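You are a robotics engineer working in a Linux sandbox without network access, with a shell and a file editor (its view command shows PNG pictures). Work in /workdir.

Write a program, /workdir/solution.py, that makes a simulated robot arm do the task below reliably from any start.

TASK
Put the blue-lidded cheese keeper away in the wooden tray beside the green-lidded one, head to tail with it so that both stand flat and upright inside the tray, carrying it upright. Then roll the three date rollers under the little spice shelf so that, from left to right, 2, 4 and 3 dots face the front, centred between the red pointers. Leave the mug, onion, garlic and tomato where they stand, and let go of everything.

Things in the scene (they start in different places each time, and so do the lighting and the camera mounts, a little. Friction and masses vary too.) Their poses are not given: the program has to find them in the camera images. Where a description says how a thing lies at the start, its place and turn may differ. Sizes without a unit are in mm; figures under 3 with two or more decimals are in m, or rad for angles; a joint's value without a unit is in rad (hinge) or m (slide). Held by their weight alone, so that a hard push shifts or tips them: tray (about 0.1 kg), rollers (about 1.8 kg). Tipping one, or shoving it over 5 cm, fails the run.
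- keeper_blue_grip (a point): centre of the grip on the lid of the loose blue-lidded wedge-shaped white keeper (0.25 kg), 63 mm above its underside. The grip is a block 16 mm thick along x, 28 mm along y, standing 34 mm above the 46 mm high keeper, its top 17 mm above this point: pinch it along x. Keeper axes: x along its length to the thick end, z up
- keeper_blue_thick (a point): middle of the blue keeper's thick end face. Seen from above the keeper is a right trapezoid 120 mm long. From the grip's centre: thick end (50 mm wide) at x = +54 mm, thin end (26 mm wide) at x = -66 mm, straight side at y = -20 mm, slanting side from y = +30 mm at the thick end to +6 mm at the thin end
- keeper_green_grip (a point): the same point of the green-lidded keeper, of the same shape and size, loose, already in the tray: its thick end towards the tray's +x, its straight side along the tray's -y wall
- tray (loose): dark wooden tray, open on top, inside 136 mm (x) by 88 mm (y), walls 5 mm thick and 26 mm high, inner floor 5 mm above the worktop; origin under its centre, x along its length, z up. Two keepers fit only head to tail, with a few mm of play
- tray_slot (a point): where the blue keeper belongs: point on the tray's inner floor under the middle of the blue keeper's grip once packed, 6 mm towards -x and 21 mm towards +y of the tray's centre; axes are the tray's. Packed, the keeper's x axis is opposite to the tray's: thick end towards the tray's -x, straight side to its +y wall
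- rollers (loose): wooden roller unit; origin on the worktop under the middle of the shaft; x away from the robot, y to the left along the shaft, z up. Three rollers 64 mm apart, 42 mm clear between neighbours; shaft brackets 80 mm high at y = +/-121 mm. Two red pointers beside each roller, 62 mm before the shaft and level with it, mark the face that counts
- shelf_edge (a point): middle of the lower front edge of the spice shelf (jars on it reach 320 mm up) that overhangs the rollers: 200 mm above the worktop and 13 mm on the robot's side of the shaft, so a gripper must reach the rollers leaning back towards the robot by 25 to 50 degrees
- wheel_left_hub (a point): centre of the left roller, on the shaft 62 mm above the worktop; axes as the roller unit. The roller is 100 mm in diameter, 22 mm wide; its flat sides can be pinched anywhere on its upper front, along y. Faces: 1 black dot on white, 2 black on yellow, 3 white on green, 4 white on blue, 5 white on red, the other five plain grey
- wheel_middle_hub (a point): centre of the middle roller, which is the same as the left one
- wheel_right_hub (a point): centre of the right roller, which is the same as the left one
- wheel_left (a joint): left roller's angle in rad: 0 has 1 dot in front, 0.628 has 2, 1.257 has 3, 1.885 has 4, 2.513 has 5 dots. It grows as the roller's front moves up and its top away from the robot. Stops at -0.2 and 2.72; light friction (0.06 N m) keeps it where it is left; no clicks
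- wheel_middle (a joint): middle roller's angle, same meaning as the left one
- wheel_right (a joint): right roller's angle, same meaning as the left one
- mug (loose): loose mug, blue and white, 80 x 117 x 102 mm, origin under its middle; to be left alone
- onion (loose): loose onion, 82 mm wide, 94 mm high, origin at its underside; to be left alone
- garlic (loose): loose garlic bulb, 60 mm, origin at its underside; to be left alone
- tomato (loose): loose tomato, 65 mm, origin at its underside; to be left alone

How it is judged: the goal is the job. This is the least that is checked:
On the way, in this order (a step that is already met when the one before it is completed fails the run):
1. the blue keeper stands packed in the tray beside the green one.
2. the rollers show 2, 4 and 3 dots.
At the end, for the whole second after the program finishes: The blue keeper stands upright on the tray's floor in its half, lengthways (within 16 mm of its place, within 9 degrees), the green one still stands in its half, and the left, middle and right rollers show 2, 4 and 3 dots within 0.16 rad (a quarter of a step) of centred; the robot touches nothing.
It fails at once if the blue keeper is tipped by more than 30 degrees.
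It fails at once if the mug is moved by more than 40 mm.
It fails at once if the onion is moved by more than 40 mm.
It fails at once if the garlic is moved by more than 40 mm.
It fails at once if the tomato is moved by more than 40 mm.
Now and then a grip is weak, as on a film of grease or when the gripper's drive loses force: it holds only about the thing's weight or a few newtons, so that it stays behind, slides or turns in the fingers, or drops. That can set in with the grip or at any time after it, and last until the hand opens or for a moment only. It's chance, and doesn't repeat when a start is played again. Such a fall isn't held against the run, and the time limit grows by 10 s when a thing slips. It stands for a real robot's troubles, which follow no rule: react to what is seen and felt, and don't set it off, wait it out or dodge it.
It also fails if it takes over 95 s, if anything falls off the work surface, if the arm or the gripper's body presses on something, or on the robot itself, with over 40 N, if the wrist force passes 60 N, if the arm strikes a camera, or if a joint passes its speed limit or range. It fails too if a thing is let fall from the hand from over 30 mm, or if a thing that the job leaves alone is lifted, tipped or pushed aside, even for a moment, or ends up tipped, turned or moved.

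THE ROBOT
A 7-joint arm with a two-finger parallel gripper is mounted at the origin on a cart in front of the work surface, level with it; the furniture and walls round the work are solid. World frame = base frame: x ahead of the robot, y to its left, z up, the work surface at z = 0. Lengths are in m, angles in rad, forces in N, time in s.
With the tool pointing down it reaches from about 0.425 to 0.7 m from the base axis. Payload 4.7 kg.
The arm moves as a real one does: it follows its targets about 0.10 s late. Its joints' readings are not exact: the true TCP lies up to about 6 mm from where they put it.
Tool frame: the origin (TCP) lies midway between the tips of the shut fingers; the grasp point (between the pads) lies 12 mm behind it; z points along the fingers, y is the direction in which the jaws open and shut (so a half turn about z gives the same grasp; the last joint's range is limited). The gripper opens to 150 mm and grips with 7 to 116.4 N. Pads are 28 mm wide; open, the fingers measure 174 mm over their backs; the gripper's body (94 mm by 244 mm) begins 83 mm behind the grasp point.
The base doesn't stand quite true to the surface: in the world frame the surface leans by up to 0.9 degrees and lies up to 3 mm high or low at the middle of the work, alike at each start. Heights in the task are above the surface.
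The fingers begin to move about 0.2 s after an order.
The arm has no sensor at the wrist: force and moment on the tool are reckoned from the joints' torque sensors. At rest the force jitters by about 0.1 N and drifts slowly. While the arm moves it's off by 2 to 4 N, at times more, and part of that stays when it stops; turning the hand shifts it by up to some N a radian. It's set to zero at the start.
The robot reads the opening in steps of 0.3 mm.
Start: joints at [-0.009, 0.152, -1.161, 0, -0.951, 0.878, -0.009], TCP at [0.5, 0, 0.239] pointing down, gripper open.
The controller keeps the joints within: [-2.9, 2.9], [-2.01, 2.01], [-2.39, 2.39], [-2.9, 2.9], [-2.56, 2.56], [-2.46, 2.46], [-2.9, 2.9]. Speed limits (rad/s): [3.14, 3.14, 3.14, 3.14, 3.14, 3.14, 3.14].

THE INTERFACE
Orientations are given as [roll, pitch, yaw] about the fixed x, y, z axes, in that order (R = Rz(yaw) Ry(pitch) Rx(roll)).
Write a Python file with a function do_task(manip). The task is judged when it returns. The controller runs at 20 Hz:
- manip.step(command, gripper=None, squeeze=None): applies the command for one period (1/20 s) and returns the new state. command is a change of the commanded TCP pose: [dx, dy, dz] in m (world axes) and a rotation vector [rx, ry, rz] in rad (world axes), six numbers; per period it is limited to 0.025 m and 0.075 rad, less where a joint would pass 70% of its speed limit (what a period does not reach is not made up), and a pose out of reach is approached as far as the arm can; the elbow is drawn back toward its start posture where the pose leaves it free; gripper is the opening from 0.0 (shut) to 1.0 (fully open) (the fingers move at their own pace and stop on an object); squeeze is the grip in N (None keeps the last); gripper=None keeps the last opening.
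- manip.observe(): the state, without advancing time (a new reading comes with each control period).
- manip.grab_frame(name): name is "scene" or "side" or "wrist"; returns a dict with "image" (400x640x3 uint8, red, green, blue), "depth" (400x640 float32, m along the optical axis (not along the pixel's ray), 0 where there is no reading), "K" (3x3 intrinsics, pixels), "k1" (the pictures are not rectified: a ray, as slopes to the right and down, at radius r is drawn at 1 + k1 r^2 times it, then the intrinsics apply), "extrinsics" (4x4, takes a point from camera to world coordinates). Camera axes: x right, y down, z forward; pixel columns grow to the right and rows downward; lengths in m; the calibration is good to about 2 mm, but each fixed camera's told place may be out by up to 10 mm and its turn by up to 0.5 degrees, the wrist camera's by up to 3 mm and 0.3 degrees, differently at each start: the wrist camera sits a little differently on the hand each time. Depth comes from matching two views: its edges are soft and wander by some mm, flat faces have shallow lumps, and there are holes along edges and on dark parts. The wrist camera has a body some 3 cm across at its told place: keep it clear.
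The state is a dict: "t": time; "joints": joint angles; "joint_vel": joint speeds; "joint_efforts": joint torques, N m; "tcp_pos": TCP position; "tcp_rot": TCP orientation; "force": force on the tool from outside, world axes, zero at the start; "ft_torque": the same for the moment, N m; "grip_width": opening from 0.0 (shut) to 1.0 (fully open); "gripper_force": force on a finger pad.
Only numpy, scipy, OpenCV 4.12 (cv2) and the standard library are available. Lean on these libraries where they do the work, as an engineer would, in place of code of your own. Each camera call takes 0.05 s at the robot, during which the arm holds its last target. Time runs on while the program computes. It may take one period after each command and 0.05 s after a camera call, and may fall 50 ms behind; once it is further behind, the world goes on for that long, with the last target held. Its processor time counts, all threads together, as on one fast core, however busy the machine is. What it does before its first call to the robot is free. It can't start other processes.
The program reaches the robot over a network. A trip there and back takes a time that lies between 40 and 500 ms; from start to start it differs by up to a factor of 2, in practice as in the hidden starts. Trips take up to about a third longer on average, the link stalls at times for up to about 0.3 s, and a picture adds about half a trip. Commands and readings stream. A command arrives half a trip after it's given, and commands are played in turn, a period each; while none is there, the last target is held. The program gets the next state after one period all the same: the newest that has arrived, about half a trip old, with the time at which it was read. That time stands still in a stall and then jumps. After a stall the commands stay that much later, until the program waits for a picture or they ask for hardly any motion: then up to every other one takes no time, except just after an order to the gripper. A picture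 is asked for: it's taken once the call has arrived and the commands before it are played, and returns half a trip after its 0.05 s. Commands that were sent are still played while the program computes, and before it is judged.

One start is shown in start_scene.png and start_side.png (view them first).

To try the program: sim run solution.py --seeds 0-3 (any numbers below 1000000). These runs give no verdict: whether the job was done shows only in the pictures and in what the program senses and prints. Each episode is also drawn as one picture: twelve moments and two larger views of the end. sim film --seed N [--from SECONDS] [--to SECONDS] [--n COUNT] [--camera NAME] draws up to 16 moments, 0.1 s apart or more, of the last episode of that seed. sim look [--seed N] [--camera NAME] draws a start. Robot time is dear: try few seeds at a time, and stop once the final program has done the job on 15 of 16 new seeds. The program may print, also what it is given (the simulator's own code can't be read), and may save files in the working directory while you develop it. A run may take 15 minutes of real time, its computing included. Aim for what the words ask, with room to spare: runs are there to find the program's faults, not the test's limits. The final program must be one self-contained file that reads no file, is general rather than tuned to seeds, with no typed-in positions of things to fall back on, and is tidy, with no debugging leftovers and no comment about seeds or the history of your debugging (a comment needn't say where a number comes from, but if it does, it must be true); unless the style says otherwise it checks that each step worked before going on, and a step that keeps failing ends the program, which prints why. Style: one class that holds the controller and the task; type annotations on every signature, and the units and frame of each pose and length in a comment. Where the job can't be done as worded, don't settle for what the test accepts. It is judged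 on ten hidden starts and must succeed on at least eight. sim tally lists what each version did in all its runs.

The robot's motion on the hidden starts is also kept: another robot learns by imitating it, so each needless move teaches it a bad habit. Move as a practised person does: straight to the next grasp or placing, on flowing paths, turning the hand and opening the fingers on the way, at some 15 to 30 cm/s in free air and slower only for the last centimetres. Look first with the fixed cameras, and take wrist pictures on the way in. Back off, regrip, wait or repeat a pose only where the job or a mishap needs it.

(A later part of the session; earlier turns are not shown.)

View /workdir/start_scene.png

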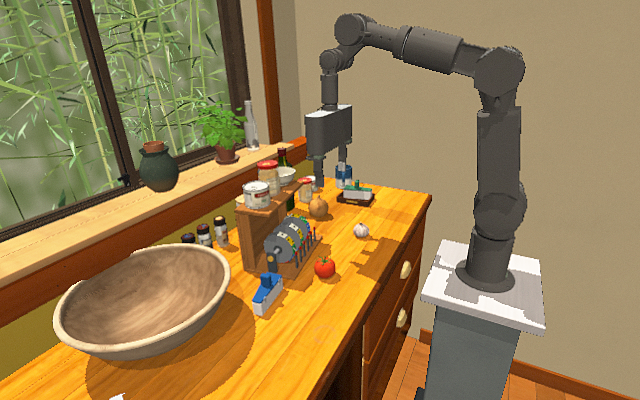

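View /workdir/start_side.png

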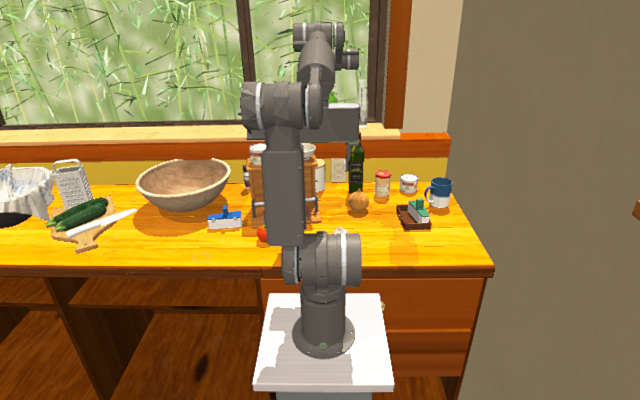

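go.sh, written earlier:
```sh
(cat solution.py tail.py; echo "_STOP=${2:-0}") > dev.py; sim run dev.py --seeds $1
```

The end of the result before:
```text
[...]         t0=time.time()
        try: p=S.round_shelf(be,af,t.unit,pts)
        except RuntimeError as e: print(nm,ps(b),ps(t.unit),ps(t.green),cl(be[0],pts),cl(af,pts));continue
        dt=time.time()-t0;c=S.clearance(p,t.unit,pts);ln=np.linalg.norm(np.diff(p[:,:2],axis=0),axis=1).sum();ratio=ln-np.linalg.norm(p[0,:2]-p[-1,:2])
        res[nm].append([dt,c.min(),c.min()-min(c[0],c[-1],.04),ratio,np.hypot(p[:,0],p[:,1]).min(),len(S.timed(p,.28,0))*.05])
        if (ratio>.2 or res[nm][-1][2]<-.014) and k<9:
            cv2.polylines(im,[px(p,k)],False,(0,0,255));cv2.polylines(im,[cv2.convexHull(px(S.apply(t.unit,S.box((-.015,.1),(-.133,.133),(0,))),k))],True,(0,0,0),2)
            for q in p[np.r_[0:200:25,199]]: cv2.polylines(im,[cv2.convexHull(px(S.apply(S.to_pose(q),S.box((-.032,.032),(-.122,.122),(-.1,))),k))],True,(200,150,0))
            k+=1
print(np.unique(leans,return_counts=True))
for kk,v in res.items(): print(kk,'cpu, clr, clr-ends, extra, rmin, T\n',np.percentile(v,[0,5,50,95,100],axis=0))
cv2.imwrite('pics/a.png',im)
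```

```bash
cd /workdir && sed -n 715,782p solution.py; sh go.sh 29
```

```text
            pixels = np.indices(depth.shape)[::-1].transpose(1, 2, 0)
            self.rays[name] = np.dstack([slopes(view, pixels), np.ones(depth.shape)]).astype(np.float32)
        local = self.rays[name] * depth[..., None]
        hidden = np.pad(np.zeros(np.subtract(depth.shape, 4), bool), 2, constant_values=True)
        if name == "wrist":
            if self.camera is None:
                self.camera = inv(self.tcp()) @ view["extrinsics"]
                self.camera_shift = camera_shift(view, self.camera)
            camera = pose(*self.camera_shift) @ self.camera
            view["tcp"] = view["extrinsics"] @ inv(self.camera)
            view["extrinsics"] = view["tcp"] @ camera
            hand = (depth > 0) & (cv2.transform(local, camera[2:3]) < -0.005)
            hidden |= grow(hand, 5)
        points = cv2.transform(local, view["extrinsics"][:3])
        view.update(points=points, hidden=hidden, world_to_camera=inv(view["extrinsics"]),
                    worktop=fit_worktop(points[::5, ::5][depth[::5, ::5] > 0]),
                    hsv=cv2.cvtColor(view["image"], cv2.COLOR_RGB2HSV))
        return view

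    def survey(self) -> Array:
        """Find the things roughly, from where the arm stands; gives the blue keeper's pose."""
        for _ in range(TRIES):
            scene, side, wrist = self.look("scene"), self.look("side"), self.look("wrist")
            found = {"rollers": find_unit(scene),
                     "green keeper": first_keeper([wrist, side, scene], "green", TRAY_FLOOR),
                     "blue keeper": first_keeper([scene, side, wrist], "blue", 0.0)}
            missing = [name for name, where in found.items() if where is None]
            if not missing:
                self.worktop = wrist["worktop"]
                self.unit = stood_on(self.worktop, found["rollers"])
                self.green = stood_on(self.worktop, found["green keeper"], TRAY_FLOOR)
                return stood_on(self.worktop, found["blue keeper"])
        raise RuntimeError(f"can't find the {' or the '.join(missing)}")

    # The keeper

    def dropped(self) -> bool:
        """Whether the shut fingers have lost the keeper's grip."""
        return self.opening() < GRIP_THICKNESS - 0.005

    def hover_pose(self) -> Array:
        """TCP pose that holds the keeper just short of its place, with the tray in view."""
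        slot = self.green @ inv(GREEN_SLOT) @ BLUE_SLOT
        slant = -self.grasp[2, 2]
        return shifted(slot @ self.grasp, up=(CARRY_HEIGHT - TRAY_FLOOR) / slant, back=0.012)

    def carry_path(self, *poses: Array) -> Array:
        """Pose vectors that take the held keeper by the TCP poses, and round the shelf, to the tray."""
        laden = np.vstack([HAND, apply(inv(self.grasp), KEEPER_BODY)])
        return round_shelf([self.target, *poses], self.hover_pose(), self.unit, laden)

    def sight_keeper(self, rough: Array) -> Optional[Array]:
        """Go to the blue keeper at the pose `rough`; gives its exact pose, or None if it isn't there."""
        for _ in range(2):
            vantage = shifted(rough @ choose_grasp(rough, self.unit)[0], up=0.13, back=0.042)
            rise = [shifted(self.target, up=0.06)] if self.target[2, 3] < 0.12 else []
            self.travel(*rise, vantage, opening=KEEPER_OPENING)
            view = self.look("wrist")
            self.unit = read_rollers(view, self.unit, ROUGH_YAW)[0]
            blue = find_keeper(view, "blue", 0.0, rough)
            if blue is None or close_to(blue, rough, 0.06, 0.6):
                break
            rough = stood_on(self.worktop, blue)
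        return blue

    def fetch_keeper(self, blue: Array) -> bool:
        """Take the blue keeper from the pose `blue` to the tray; False if the grip misses or loses it."""
        self.grasp, room = choose_grasp(blue, self.unit)
seed 29: ran (37.52 s, 0.71 s of it while the program computed)
  peaks (forces smoothed over 0.04 s; joint_speed as a share of its limit): {'wrist_N': 7.3, 'joint_speed': 0.72}
  printed:
    rec 0
    held [-0.2 -0.6  2.   0.   0.  -0.2] lean 30
    t 13.0 packed [ 13.8 -81.2  -4.3  12.6  -0.1  -0.1] green [  2.6 -22.4   5.   -0.1   0.   -0. ]
    The blue keeper is not where it should be; looking for it.
    t 20.7 packed [ 11.9 -85.3  -6.   12.7   0.3  -0.1] green [  2.6 -22.4   5.   -0.1   0.   -0. ]
    The blue keeper is not where it should be; looking for it.
    t 28.5 packed [ 11.7 -85.2  -6.   12.7   0.2  -0.1] green [  2.6 -22.4   5.   -0.1   0.   -0. ]
    The blue keeper is not where it should be; looking for it.
    t 36.1 packed [ 11.7 -85.2  -6.   12.7   0.3  -0.1] green [  2.6 -22.4   5.   -0.1   0.   -0. ]
    Stopped: the blue keeper could not be packed
seed 29 drawn, picture: /workdir/pics/film_55_29.png
1 run
```

View /workdir/pics/film_55_29.png

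```bash
cd /workdir && cat off.py; ls data data/keep
```

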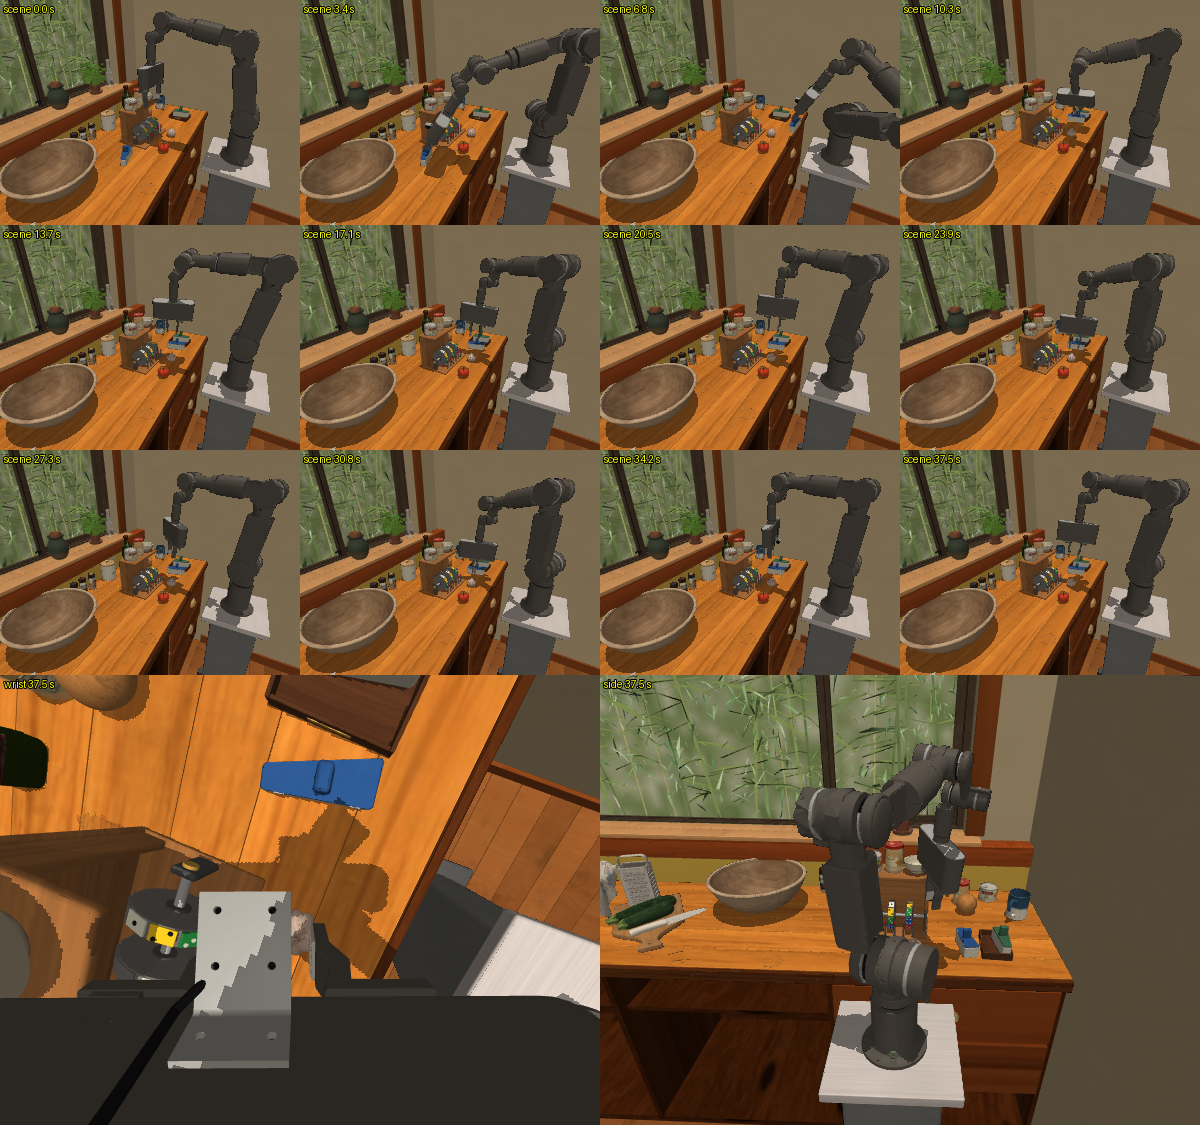

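```text
from lib import *
import importlib,time
import solution as S
class Fake:
    def __init__(s,state): s.s=state;s.f=None
    def observe(s): return s.s
    def grab_frame(s,n): return s.f
def mk(state):
    m=Fake(state);t=S.Task(m)
    def look(n,f): m.f=f;return t.look(n)
    return t,look
def ps(T,W=np.eye(4)):
    if T is None: return None
    T=np.linalg.inv(W)@T
    return np.r_[T[:3,3]*1000,Ro.from_matrix(T[:3,:3]).as_euler('ZYX',degrees=True)].round(1)
def draw(v,parts,col=(255,0,255),im=None,k=4):
    if im is None:
        im=v['image'][...,::-1].copy();im[v['hidden']]//=2;im=cv2.resize(im,None,fx=k,fy=k,interpolation=cv2.INTER_CUBIC)
    for P in parts:
        r=S.project(v,P);uv=r*(1+v['k1']*(r*r).sum(1,keepdims=True))*v['K'][0,0]+v['K'][:2,2]
        cv2.polylines(im,[cv2.convexHull(np.round((uv+.5)*k-.5).astype(np.int32))],True,col,1)
    return im
def rparts(U,a):
    out=[S.apply(U,p) for p in S.POINTERS]
    for r in range(3):
        for f in range(1,5):
            t=a[r]-f*S.FACE_STEP
            if -.5<t<2.3: out.append(S.apply(U@S.pose(0,S.ROLLER_Y[r],.062,pitch=t),S.FACE))
    return out
def load(i):
    ev=[];fh=open(i if isinstance(i,str) else f'data/r{i}.pkl','rb')
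    while True:
        try: ev.append(pickle.load(fh))
        except Exception: break
    return ev
def views(i):
    ev=load(i);fr=[e for e in ev if e[0]=='frame'];m=Fake(fr[0][2]);t=S.Task(m);out=[]
    for e in fr: m.s=e[2];m.f=e[3];v=t.look(e[1]);v['t']=e[2]['t'];v['name']=e[1];out.append(v)
    return t,out,ev
def trace(i,t0=0,t1=99,every=1):
    p=S.START[:3,3].copy();R=Ro.from_matrix(S.START[:3,:3]);k=0
    for e in load(i):
        if e[0]=='step':
            p=p+e[1][:3];R=Ro.from_rotvec(e[1][3:])*R;s=e[4];k+=1
            if t0<=s['t']<=t1 and (k%every==0 or e[2] is not None): print('%5.2f'%s['t'],(p*1000).round(1),((s['tcp_pos']-p)*1000).round(1),np.degrees((Ro.from_euler('xyz',s['tcp_rot'])*R.inv()).as_rotvec()).round(1),'F',s['force'].round(1),'w %.1f g %.1f'%(s['grip_width']*150,s['gripper_force']),'' if e[2] is None else e[2])
        elif t0<=e[2]['t']<=t1: print('frame',e[1],e[2]['t'],((e[2]['tcp_pos']-p)*1000).round(1))
def descent(i):
    ev=load(i);p=S.START[:3,3].copy();rows=[];nf=0
    for e in ev:
        if e[0]=='frame': nf+=1;continue
        p=p+e[1][:3]
        if nf==5:
            if e[2] is not None: break
            rows.append(np.r_[e[4]['tcp_pos'],e[4]['force']])
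    r=np.array(rows);d=(r[:,:3]-p)*1000
    return ' '.join('%d:(%.1f,%.1f)'%(h,np.interp(-h,-d[:,2],d[:,0]),np.interp(-h,-d[:,2],d[:,1])) for h in(60,52,46,38,30,21,12,5))+' Fz %.1f max %.1f'%(r[0,5],r[:,5].max())
data:
ex1.pkl
keep
r0.pkl
s0.pkl
s1.pkl
s2.pkl
s3.pkl
s4.pkl
s5.pkl
s6.pkl
s7.pkl
tight.pkl

data/keep:
a0.pkl
a1.pkl
a2.pkl
a3.pkl
a4.pkl
a5.pkl
b0.pkl
b1.pkl
b2.pkl
b3.pkl
b4.pkl
b5.pkl
b6.pkl
b7.pkl
c0.pkl
c1.pkl
c2.pkl
c3.pkl
c4.pkl
c5.pkl
c6.pkl
c7.pkl
```

```bash
cd /workdir && cp data/r0.pkl data/keep/d0.pkl && python3 -c "
from off import *
np.set_printoptions(precision=2,suppress=True,linewidth=200)
p=S.START[:3,3].copy();R=Ro.from_matrix(S.START[:3,:3]);k=0
for e in load(0):
    if e[0]=='step':
        p=p+e[1][:3];R=Ro.from_rotvec(e[1][3:])*R;s=e[4];k+=1
        if s['t']<13 and k%3==0: print('%5.2f'%s['t'],(p*1000).round(0),'r %.0f'%(np.hypot(*p[:2])*1000),((s['tcp_pos']-p)*1000).round(0),np.degrees((Ro.from_euler('xyz',s['tcp_rot'])*R.inv()).as_rotvec()).round(0),np.array(s['joints']),np.abs(s['joint_vel']).max().round(2))
t,v,ev=views(0)
U=S.find_unit(v[0]);print(ps(U),ps(S.first_keeper(v[:3],'blue',0)),ps(S.first_keeper(v[:3],'green',.005)))
"
```

```bash
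cd /workdir && python3 -c "
from off import *
import glob
np.set_printoptions(precision=2,suppress=True,linewidth=200)
for f in sorted(glob.glob('data/keep/*.pkl'))+['data/tight.pkl']:
    ev=load(f);st=[e[4] for e in ev if e[0]=='step']
    J=np.array([s['joints'] for s in st]);V=np.array([s['joint_vel'] for s in st]);P=np.array([s['tcp_pos'] for s in st])
    t,v,_=views(f)
    print(f,'rmin %.3f'%np.hypot(P[:,0],P[:,1]).min(),'vmax',np.abs(V).max(0),'J',J.min(0),J.max(0))
    print('     ',ps(S.find_unit(v[0]))[[0,1,3]],ps(S.first_keeper(v[:3],'blue',0))[[0,1,3]],ps(S.first_keeper(v[:3],'green',.005))[[0,1,3]])
"
```

```text
 0.70 [498.   3. 238.] r 498 [-1.  2. -3.] [0. 1. 1.] [-0.    0.16 -1.16  0.   -0.96  0.88 -0.01] 0.0
 0.86 [489.  15. 233.] r 489 [11. -9.  5.] [0. 2. 1.] [-0.    0.14 -1.17  0.   -0.96  0.86  0.  ] 0.3
 1.01 [473.  38. 224.] r 475 [ 21. -30.  10.] [0. 3. 1.] [ 0.01  0.09 -1.24 -0.   -0.96  0.82  0.05] 0.62
 1.16 [458.  69. 212.] r 463 [ 21. -39.  15.] [0. 4. 0.] [ 0.06 -0.   -1.35 -0.01 -0.96  0.74  0.14] 0.92
 1.30 [451.  99. 202.] r 461 [ 10. -36.  15.] [ 0.  5. -2.] [ 0.16 -0.11 -1.48 -0.03 -0.96  0.65  0.24] 0.8
 1.45 [446. 136. 189.] r 467 [  3. -42.  16.] [ 0.  6. -4.] [ 0.26 -0.18 -1.58 -0.06 -0.96  0.58  0.32] 0.65
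 1.61 [445. 176. 176.] r 478 [  2. -48.  16.] [-0.  6. -6.] [ 0.37 -0.25 -1.69 -0.1  -0.94  0.49  0.38] 0.76
 1.75 [444. 210. 165.] r 491 [  0. -44.  14.] [-1.  5. -6.] [ 0.48 -0.3  -1.78 -0.14 -0.9   0.41  0.42] 0.78
 1.90 [443. 232. 158.] r 500 [ -2. -27.  10.] [-1.  4. -4.] [ 0.58 -0.33 -1.86 -0.17 -0.87  0.33  0.44] 0.51
 2.05 [443. 241. 155.] r 504 [ -2. -12.   4.] [-0.  2. -2.] [ 0.63 -0.34 -1.92 -0.2  -0.84  0.28  0.46] 0.27
 2.43 [443. 242. 154.] r 505 [-0. -0.  0.] [ 0.  0. -0.] [ 0.66 -0.35 -1.95 -0.22 -0.82  0.25  0.47] 0.01
 2.58 [449. 244. 151.] r 511 [-6. -2.  3.] [ 0.  0. -0.] [ 0.66 -0.35 -1.95 -0.22 -0.81  0.25  0.47] 0.03
 2.73 [465. 251. 141.] r 528 [-18.  -6.   9.] [ 0.  0. -0.] [ 0.66 -0.34 -1.95 -0.22 -0.8   0.24  0.47] 0.25
 2.88 [488. 259. 126.] r 552 [-28. -11.  11.] [-0.  0. -0.] [ 0.65 -0.28 -1.94 -0.22 -0.78  0.23  0.46] 0.39
 3.02 [503. 264. 112.] r 569 [-23.  -9.  12.] [-0.  0.  0.] [ 0.63 -0.21 -1.92 -0.22 -0.74  0.21  0.45] 0.51
 3.17 [512. 267.  97.] r 578 [-15.  -5.  12.] [-0.  0.  0.] [ 0.62 -0.15 -1.9  -0.22 -0.7   0.2   0.44] 0.31
 3.33 [523. 270.  77.] r 589 [-16.  -4.  19.] [-0.  0.  0.] [ 0.61 -0.1  -1.9  -0.22 -0.68  0.18  0.44] 0.32
 3.47 [530. 272.  66.] r 595 [-11.  -3.  12.] [-0.  0.  0.] [ 0.6  -0.06 -1.9  -0.22 -0.65  0.16  0.44] 0.33
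 3.63 [532. 272.  62.] r 598 [-6. -2.  2.] [-0.  0.  0.] [ 0.59 -0.02 -1.9  -0.23 -0.63  0.14  0.45] 0.14
 3.77 [532. 272.  62.] r 598 [-1. -0. -0.] [-0.  0.  0.] [ 0.59 -0.   -1.9  -0.23 -0.62  0.14  0.45] 0.04
 3.93 [532. 272.  62.] r 598 [-0.  0. -0.] [ 0. -0.  0.] [ 0.59 -0.   -1.89 -0.23 -0.62  0.14  0.45] 0.01
 4.08 [532. 272.  62.] r 598 [ 0.  0. -0.] [ 0. -0.  0.] [ 0.59 -0.   -1.89 -0.23 -0.62  0.14  0.45] 0.0
 4.22 [532. 272.  62.] r 597 [ 0.  0. -1.] [ 0. -0. -0.] [ 0.59 -0.   -1.89 -0.23 -0.62  0.14  0.45] 0.0
 4.38 [528. 271.  68.] r 594 [ 4.  1. -7.] [ 0. -0. -0.] [ 0.59 -0.   -1.89 -0.23 -0.62  0.14  0.45] 0.0
 4.53 [518. 268.  85.] r 583 [ 12.   2. -21.] [-0.  0. -0.] [ 0.59 -0.01 -1.9  -0.23 -0.62  0.15  0.45] 0.19
 4.67 [499. 262. 112.] r 563 [ 26.   4. -29.] [-0. -0. -0.] [ 0.59 -0.06 -1.89 -0.23 -0.65  0.16  0.45] 0.41
 4.83 [471. 252. 140.] r 534 [ 39.   8. -26.] [ 0. -1. -0.] [ 0.6  -0.14 -1.9  -0.23 -0.69  0.2   0.44] 0.65
 4.97 [442. 240. 157.] r 502 [ 43.  11. -16.] [ 0. -1. -0.] [ 0.62 -0.24 -1.91 -0.23 -0.74  0.23  0.45] 0.72
 5.13 [412. 226. 164.] r 470 [40. 14. -2.] [ 1. -1. -0.] [ 0.66 -0.35 -1.94 -0.23 -0.8   0.26  0.48] 0.68
 5.28 [379. 208. 163.] r 432 [43. 20.  7.] [ 1. -1.  0.] [ 0.7  -0.45 -1.99 -0.25 -0.85  0.28  0.51] 0.69
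 5.43 [347. 181. 162.] r 391 [41. 29.  8.] [ 1. -1.  0.] [ 0.74 -0.57 -2.05 -0.27 -0.9   0.29  0.56] 0.86
 5.58 [320. 149. 161.] r 353 [35. 40.  8.] [ 1. -1.  1.] [ 0.78 -0.69 -2.12 -0.28 -0.96  0.3   0.59] 0.93
 5.73 [298. 113. 160.] r 319 [27. 43.  8.] [ 1. -1.  1.] [ 0.79 -0.84 -2.17 -0.29 -1.05  0.31  0.59] 0.94
 5.88 [281.  75. 158.] r 291 [26. 47. 10.] [ 1. -1.  1.] [ 0.76 -0.97 -2.21 -0.28 -1.12  0.32  0.54] 0.89
 6.03 [266.  35. 157.] r 269 [21. 48.  9.] [ 0. -1.  2.] [ 0.61 -1.09 -2.23 -0.22 -1.2   0.31  0.4 ] 1.59
 6.17 [255.  -5. 156.] r 255 [19. 57.  9.] [-0. -1.  4.] [ 0.35 -1.16 -2.23 -0.1  -1.26  0.28  0.17] 2.16
 6.33 [247. -46. 155.] r 252 [19. 75.  8.] [-1. -1.  7.] [-0.   -1.2  -2.23  0.05 -1.3   0.28 -0.12] 2.2
 6.48 [244. -79. 154.] r 257 [14. 88.  5.] [-1.  0.  9.] [-0.35 -1.23 -2.24  0.2  -1.31  0.34 -0.38] 2.2
 6.62 [ 249. -107.  153.] r 272 [ 1. 96.  2.] [-1.  1. 12.] [-0.66 -1.27 -2.26  0.31 -1.31  0.44 -0.6 ] 2.13
 6.78 [ 263. -133.  152.] r 295 [-10.  95.   2.] [-1.  1. 15.] [-0.76 -1.26 -2.27  0.31 -1.28  0.44 -0.6 ] 1.18
 6.93 [ 283. -157.  151.] r 323 [-23.  96.  -4.] [ 0.  2. 18.] [-0.53 -1.18 -2.26  0.15 -1.25  0.35 -0.3 ] 2.18
 7.08 [ 304. -178.  151.] r 352 [-34. 101.  -4.] [ 1.  2. 22.] [-0.28 -1.11 -2.25 -0.01 -1.22  0.3   0.01] 2.17
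 7.22 [ 327. -195.  150.] r 381 [-37. 106.  -4.] [ 1.  1. 26.] [-0.07 -1.02 -2.24 -0.16 -1.16  0.3   0.33] 2.18
 7.38 [ 350. -212.  149.] r 409 [-37. 104.  -3.] [ 2.  1. 25.] [ 0.06 -0.88 -2.21 -0.29 -1.09  0.33  0.65] 1.87
 7.53 [ 374. -226.  149.] r 437 [-37. 103.  -5.] [ 2.  1. 25.] [ 0.11 -0.72 -2.16 -0.37 -1.02  0.38  0.91] 1.56
 7.67 [ 397. -240.  148.] r 464 [-40. 103.  -4.] [ 2.  0. 26.] [ 0.12 -0.57 -2.09 -0.42 -0.97  0.42  1.11] 1.37
 7.83 [ 415. -249.  147.] r 484 [-31.  99.  -4.] [ 2. -0. 23.] [ 0.11 -0.39 -1.99 -0.46 -0.92  0.47  1.31] 1.1
 7.98 [ 423. -253.  147.] r 493 [-18.  93.  -5.] [ 2. -1. 18.] [ 0.1  -0.25 -1.89 -0.47 -0.89  0.52  1.44] 0.69
 8.12 [ 427. -255.  147.] r 498 [-12.  90.  -5.] [ 2. -1. 15.] [ 0.08 -0.18 -1.83 -0.48 -0.88  0.55  1.51] 0.32
 8.53 [ 427. -257.  147.] r 498 [-7. 86. -5.] [ 2. -0. 12.] [ 0.07 -0.13 -1.8  -0.48 -0.88  0.57  1.54] 0.01
 8.68 [ 427. -265.  143.] r 502 [-7. 92. -2.] [ 2. -0. 12.] [ 0.07 -0.13 -1.8  -0.48 -0.88  0.57  1.54] 0.08
 8.82 [ 426. -275.  138.] r 507 [-5. 94.  2.] [ 2. -1. 12.] [ 0.05 -0.13 -1.8  -0.48 -0.88  0.55  1.53] 0.15
 8.88 [ 426. -285.  133.] r 513 [ -3. 101.   7.] [ 2. -1. 12.] [ 0.04 -0.13 -1.8  -0.48 -0.88  0.55  1.52] 0.17
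 9.12 [ 426. -295.  128.] r 518 [-7. 97.  5.] [ 2. -0. 12.] [ 0.01 -0.12 -1.81 -0.49 -0.87  0.53  1.51] 0.1
 9.28 [ 425. -304.  121.] r 523 [ -5. 105.   9.] [ 2. -0. 12.] [ 0.01 -0.12 -1.81 -0.49 -0.87  0.52  1.5 ] 0.1
 9.43 [ 425. -313.  114.] r 527 [ -4. 105.  10.] [ 2. -0. 13.] [-0.01 -0.11 -1.82 -0.49 -0.86  0.5   1.48] 0.17
 9.57 [ 425. -318.  104.] r 531 [ -6. 101.  14.] [ 2. -0. 12.] [-0.04 -0.11 -1.83 -0.49 -0.85  0.49  1.47] 0.16
 9.72 [ 425. -318.   93.] r 531 [-6. 92. 18.] [ 2. -0. 12.] [-0.06 -0.1  -1.84 -0.49 -0.84  0.47  1.46] 0.14
 9.88 [ 425. -318.   86.] r 531 [-7. 85. 15.] [ 2. -0. 12.] [-0.08 -0.09 -1.86 -0.49 -0.83  0.45  1.46] 0.12
10.03 [ 425. -318.   79.] r 531 [-7. 83. 11.] [ 2. -0. 12.] [-0.08 -0.07 -1.87 -0.5  -0.82  0.44  1.47] 0.1
10.18 [ 425. -318.   72.] r 531 [-7. 84. 10.] [ 2. -0. 12.] [-0.08 -0.07 -1.89 -0.5  -0.82  0.43  1.48] 0.07
10.31 [ 425. -318.   66.] r 531 [-7. 83. 11.] [ 2. -0. 12.] [-0.08 -0.06 -1.89 -0.5  -0.81  0.42  1.49] 0.07
10.47 [ 425. -318.   61.] r 531 [-7. 83.  7.] [ 2. -0. 12.] [-0.08 -0.05 -1.9  -0.51 -0.81  0.41  1.5 ] 0.07
10.62 [ 425. -318.   61.] r 531 [-7. 83.  1.] [ 2. -0. 12.] [-0.08 -0.04 -1.91 -0.51 -0.8   0.4   1.51] 0.06
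10.78 [ 425. -318.   61.] r 531 [-7. 83. -4.] [ 2.  0. 13.] [-0.08 -0.04 -1.92 -0.51 -0.8   0.39  1.51] 0.23
10.93 [ 425. -318.   61.] r 531 [-6. 83. -4.] [ 2. -0. 13.] [-0.08 -0.03 -1.92 -0.52 -0.8   0.39  1.51] 0.02
11.07 [ 425. -318.   61.] r 531 [-6. 83. -4.] [ 2. -0. 12.] [-0.08 -0.03 -1.92 -0.52 -0.8   0.39  1.52] 0.0
11.22 [ 425. -318.   61.] r 531 [-6. 83. -4.] [ 2. -0. 12.] [-0.08 -0.03 -1.92 -0.52 -0.8   0.39  1.52] 0.0
11.37 [ 425. -318.   61.] r 531 [-6. 83. -4.] [ 2. -0. 12.] [-0.08 -0.03 -1.92 -0.52 -0.8   0.39  1.52] 0.0
11.52 [ 425. -318.   61.] r 531 [-5. 84. -5.] [ 2. -0. 12.] [-0.08 -0.03 -1.92 -0.52 -0.8   0.38  1.52] 0.02
11.67 [ 425. -317.   64.] r 530 [-5. 82. -8.] [ 2. -1. 12.] [-0.08 -0.03 -1.92 -0.52 -0.8   0.38  1.52] 0.01
11.82 [ 425. -309.   78.] r 526 [ -7.  74. -21.] [ 2. -0. 12.] [-0.08 -0.03 -1.92 -0.52 -0.8   0.38  1.52] 0.05
11.97 [ 427. -293.  103.] r 518 [-16.  62. -40.] [ 2.  1. 12.] [-0.07 -0.05 -1.91 -0.51 -0.82  0.41  1.52] 0.2
12.12 [ 428. -271.  136.] r 507 [-12.  53. -49.] [ 2.  0. 12.] [-0.04 -0.07 -1.88 -0.5  -0.84  0.44  1.52] 0.33
12.28 [ 430. -246.  170.] r 495 [-11.  50. -48.] [ 2. -0. 12.] [ 0.02 -0.1  -1.82 -0.49 -0.88  0.51  1.53] 0.44
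12.43 [ 432. -219.  199.] r 484 [-10.  48. -43.] [ 2. -0. 12.] [ 0.09 -0.12 -1.75 -0.49 -0.92  0.57  1.55] 0.47
12.57 [ 433. -196.  216.] r 476 [-10.  50. -31.] [ 2. -0. 12.] [ 0.15 -0.12 -1.68 -0.49 -0.95  0.64  1.57] 0.49
12.72 [ 434. -183.  222.] r 471 [ -4.  68. -14.] [ 2. -1. 13.] [ 0.23 -0.12 -1.62 -0.49 -0.97  0.68  1.61] 0.36
12.88 [ 435. -180.  223.] r 470 [-4. 80. -6.] [ 2. -1. 13.] [ 0.26 -0.11 -1.59 -0.49 -0.98  0.71  1.63] 0.14
[547.   24.    3.1  -4.   -0.3   0.6] [534.8 267.7   5.6 -75.3   0.5   0.5] [ 444.2 -357.9    3.2   -1.6   -0.4    0.6]
```

```text
data/keep/a0.pkl rmin 0.378 vmax [0.74 0.74 0.83 0.75 0.45 0.49 1.16] J [-0.51 -0.64 -2.34 -0.68 -1.03 -0.16 -0.01] [ 0.7   0.58 -0.92  0.01 -0.6   0.95  1.19]
      [565.  93.   0.] [497.6 415.3 -64.4] [ 503.9 -310.6   -3.9]
data/keep/a1.pkl rmin 0.396 vmax [0.89 0.69 0.81 0.65 0.33 0.49 0.56] J [-0.69 -0.49 -2.25 -0.8  -1.02  0.   -0.01] [ 0.81  0.52 -1.    0.01 -0.56  0.9   1.31]
      [607.  24. -14.] [441.  432.  -89.4] [ 438.7 -388.4  -11.5]
data/keep/a2.pkl rmin 0.432 vmax [0.66 0.59 0.74 0.66 0.41 0.57 1.  ] J [-0.51 -0.47 -2.22 -0.66 -0.98 -0.08 -0.01] [ 0.53  0.41 -1.15  0.01 -0.52  0.88  1.  ]
      [616.  39.  -6.] [502.4 295.7 -76. ] [ 469.3 -273.7   10.7]
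data/keep/a3.pkl rmin 0.406 vmax [0.7  0.54 0.62 0.86 0.52 0.55 1.8 ] J [-0.41 -0.57 -2.28 -0.34 -1.   -0.13 -0.66] [ 0.6   0.44 -1.09  0.46 -0.58  0.88  1.03]
      [577.  42.   4.] [509.1 296.7 -61.7] [ 424.9 -196.7   14. ]
data/keep/a4.pkl rmin 0.481 vmax [0.7  0.43 0.61 0.66 0.34 0.53 1.03] J [-0.5  -0.31 -2.12 -0.71 -0.96 -0.06 -0.01] [ 0.61  0.34 -1.16  0.02 -0.5   0.88  1.33]
      [655. 126.   0.] [475.9 274.  -94. ] [ 504.  -284.9  -10.3]
data/keep/a5.pkl rmin 0.438 vmax [0.73 0.62 0.77 0.42 0.22 0.37 0.85] J [-0.48 -0.02 -1.51 -0.01 -0.97  0.67 -0.04] [ 0.55  0.65 -0.8   0.01 -0.71  0.99  1.27]
      [634.  87. -14.] [571.7 335.4 -61.7] [ 442.6 -290.3  -10.1]
data/keep/b0.pkl rmin 0.437 vmax [0.83 0.62 0.77 0.59 0.25 0.47 0.85] J [-0.53 -0.35 -2.16 -0.82 -0.97  0.04 -0.04] [ 0.66  0.65 -0.8   0.01 -0.57  0.99  1.36]
      [634.  87. -14.] [571.7 335.4 -61.7] [ 442.6 -290.3  -10.1]
data/keep/b1.pkl rmin 0.419 vmax [0.75 0.43 0.55 0.65 0.39 0.54 1.16] J [-0.57 -0.43 -2.19 -0.68 -0.99 -0.07 -0.01] [ 0.61  0.35 -1.16  0.02 -0.51  0.88  1.16]
      [625.  54.  -4.] [457.6 305.4 -99.9] [ 395.9 -286.5   -4.1]
data/keep/b2.pkl rmin 0.406 vmax [0.69 0.59 0.7  0.76 0.49 0.52 1.39] J [-0.7  -0.56 -2.28 -0.32 -1.   -0.14 -0.73] [ 0.72  0.48 -1.02  0.51 -0.59  0.89  0.84]
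      [580.  18.   2.] [471.9 392.5 -96. ] [ 414.9 -343.6   17.5]
data/keep/b3.pkl rmin 0.353 vmax [0.8  0.82 0.94 0.7  0.46 0.57 1.3 ] J [-0.55 -0.63 -2.32 -0.67 -1.06 -0.15 -0.11] [ 0.57  0.59 -0.92  0.01 -0.59  0.94  1.03]
      [571.  33.  -8.] [570.8 313.  -56.6] [ 486.4 -307.9   10.2]
data/keep/b4.pkl rmin 0.438 vmax [0.77 0.49 0.64 0.66 0.39 0.49 0.82] J [-0.62 -0.43 -2.23 -0.73 -0.97 -0.07 -0.01] [ 0.68  0.33 -1.16  0.01 -0.53  0.88  1.26]
      [622. 102.  -4.] [448.4 339.3 -95.5] [ 459.7 -341.9  -13. ]
data/keep/b5.pkl rmin 0.326 vmax [0.86 0.8  0.91 0.61 0.37 0.54 0.83] J [-0.54 -0.7  -2.36 -0.78 -1.08 -0.13 -0.01] [ 0.73  0.32 -1.16  0.01 -0.67  0.88  1.31]
      [553.  42. -10.] [337.3 292.2 -60.3] [ 488.  -316.7    5.3]
data/keep/b6.pkl rmin 0.401 vmax [0.99 0.81 0.96 0.61 0.25 0.52 0.45] J [-0.63 -0.36 -2.19 -0.83 -1.01  0.09 -0.01] [ 0.85  0.42 -1.14  0.01 -0.6   0.88  1.46]
      [616. 111. -16.] [354.8 403.1 -51.5] [ 490.9 -373.8    2.1]
data/keep/b7.pkl rmin 0.425 vmax [0.73 0.85 1.03 0.63 0.39 0.68 0.89] J [-0.67 -0.45 -2.21 -0.7  -0.98 -0.07 -0.01] [ 0.52  0.44 -1.1   0.01 -0.52  0.88  1.08]
      [622.   9. -10.] [ 442.   235.6 -106.5] [ 488.5 -408.7   12.8]
data/keep/c0.pkl rmin 0.406 vmax [0.66 0.74 0.98 0.65 0.3  0.55 0.83] J [-0.22 -0.3  -2.11 -0.76 -1.   -0.02 -0.01] [ 0.69  0.51 -0.97  0.01 -0.52  0.9   1.57]
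      [655. 165.  -6.] [467.9 314.  -88.6] [ 611.1 -158.3   -9.1]
data/keep/c1.pkl rmin 0.274 vmax [0.86 0.71 0.66 0.61 0.41 0.47 1.17] J [-0.48 -0.71 -2.35 -0.75 -1.15 -0.13 -0.01] [ 0.65  0.43 -1.11  0.01 -0.62  0.88  1.38]
      [553.  39.  -8.] [518.  291.2 -76.8] [ 408.1 -226.2   -9.8]
data/keep/c2.pkl rmin 0.425 vmax [0.66 0.57 0.74 0.96 0.44 0.51 1.9 ] J [-0.55 -0.5  -2.23 -0.15 -0.98 -0.1  -0.98] [ 0.67  0.47 -1.06  0.66 -0.57  0.88  1.25]
      [610.  69.  14.] [ 433.9  313.3 -116.7] [ 529.8 -345.9  164.1]
data/keep/c3.pkl rmin 0.335 vmax [0.84 0.79 0.93 0.75 0.55 0.57 1.45] J [-0.58 -0.67 -2.34 -0.22 -1.08 -0.19 -0.85] [ 0.62  0.47 -1.09  0.57 -0.66  0.88  1.18]
      [538.   9.   4.] [486.2 335.3 -93. ] [ 493.1 -363.8   -6.5]
data/keep/c4.pkl rmin 0.449 vmax [0.87 0.67 0.86 0.62 0.24 0.5  0.95] J [-0.34 -0.26 -2.09 -0.81 -0.96  0.05 -0.41] [ 0.68  0.38 -1.16  0.01 -0.56  0.88  1.34]
      [655. 126. -12.] [505.2 268.7 -41.1] [ 554.5 -203.4   14.1]
data/keep/c5.pkl rmin 0.434 vmax [0.55 0.6  0.52 0.13 0.23 0.27 0.58] J [-0.   -0.03 -1.38 -0.   -1.01  0.77 -0.01] [ 0.47  0.41 -1.1   0.01 -0.8   0.88  0.38]
      [547.  24.  -4.] [534.8 267.7 -75.3] [ 444.2 -357.9   -1.6]
data/keep/c6.pkl rmin 0.304 vmax [0.92 0.77 0.79 0.92 0.49 0.46 1.38] J [-0.37 -0.63 -2.32 -0.61 -1.11 -0.12 -0.21] [ 0.85  0.4  -1.13  0.16 -0.58  0.88  1.49]
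      [568.  48.   0.] [385.5 435.6 -55.9] [ 547.9 -229.2  -11.9]
data/keep/c7.pkl rmin 0.352 vmax [0.79 1.   1.2  0.8  0.47 0.71 1.24] J [-0.65 -0.69 -2.34 -0.65 -1.06 -0.16 -0.01] [ 0.53  0.64 -0.81  0.01 -0.59  0.98  1.14]
      [565.   3.  -8.] [498.1 275.  -95. ] [ 540.2 -436.2   -9.2]
data/keep/d0.pkl rmin 0.251 vmax [2.23 1.19 0.95 1.14 0.57 0.69 2.25] J [-0.78 -1.27 -2.27 -0.52 -1.31  0.14 -0.64] [ 0.79  0.16 -1.16  0.32 -0.62  0.88  2.86]
      [547.  24.  -4.] [534.8 267.7 -75.3] [ 444.2 -357.9   -1.6]
data/tight.pkl rmin 0.450 vmax [0.51 0.48 0.43 0.15 0.19 0.23 1.06] J [-0.    0.01 -1.34 -0.   -1.    0.68 -0.01] [ 0.51  0.43 -1.11  0.01 -0.78  0.88  0.48]
      [553.  39.  -8.] [518.  291.2 -76.8] [ 408.1 -226.2   -9.8]
```

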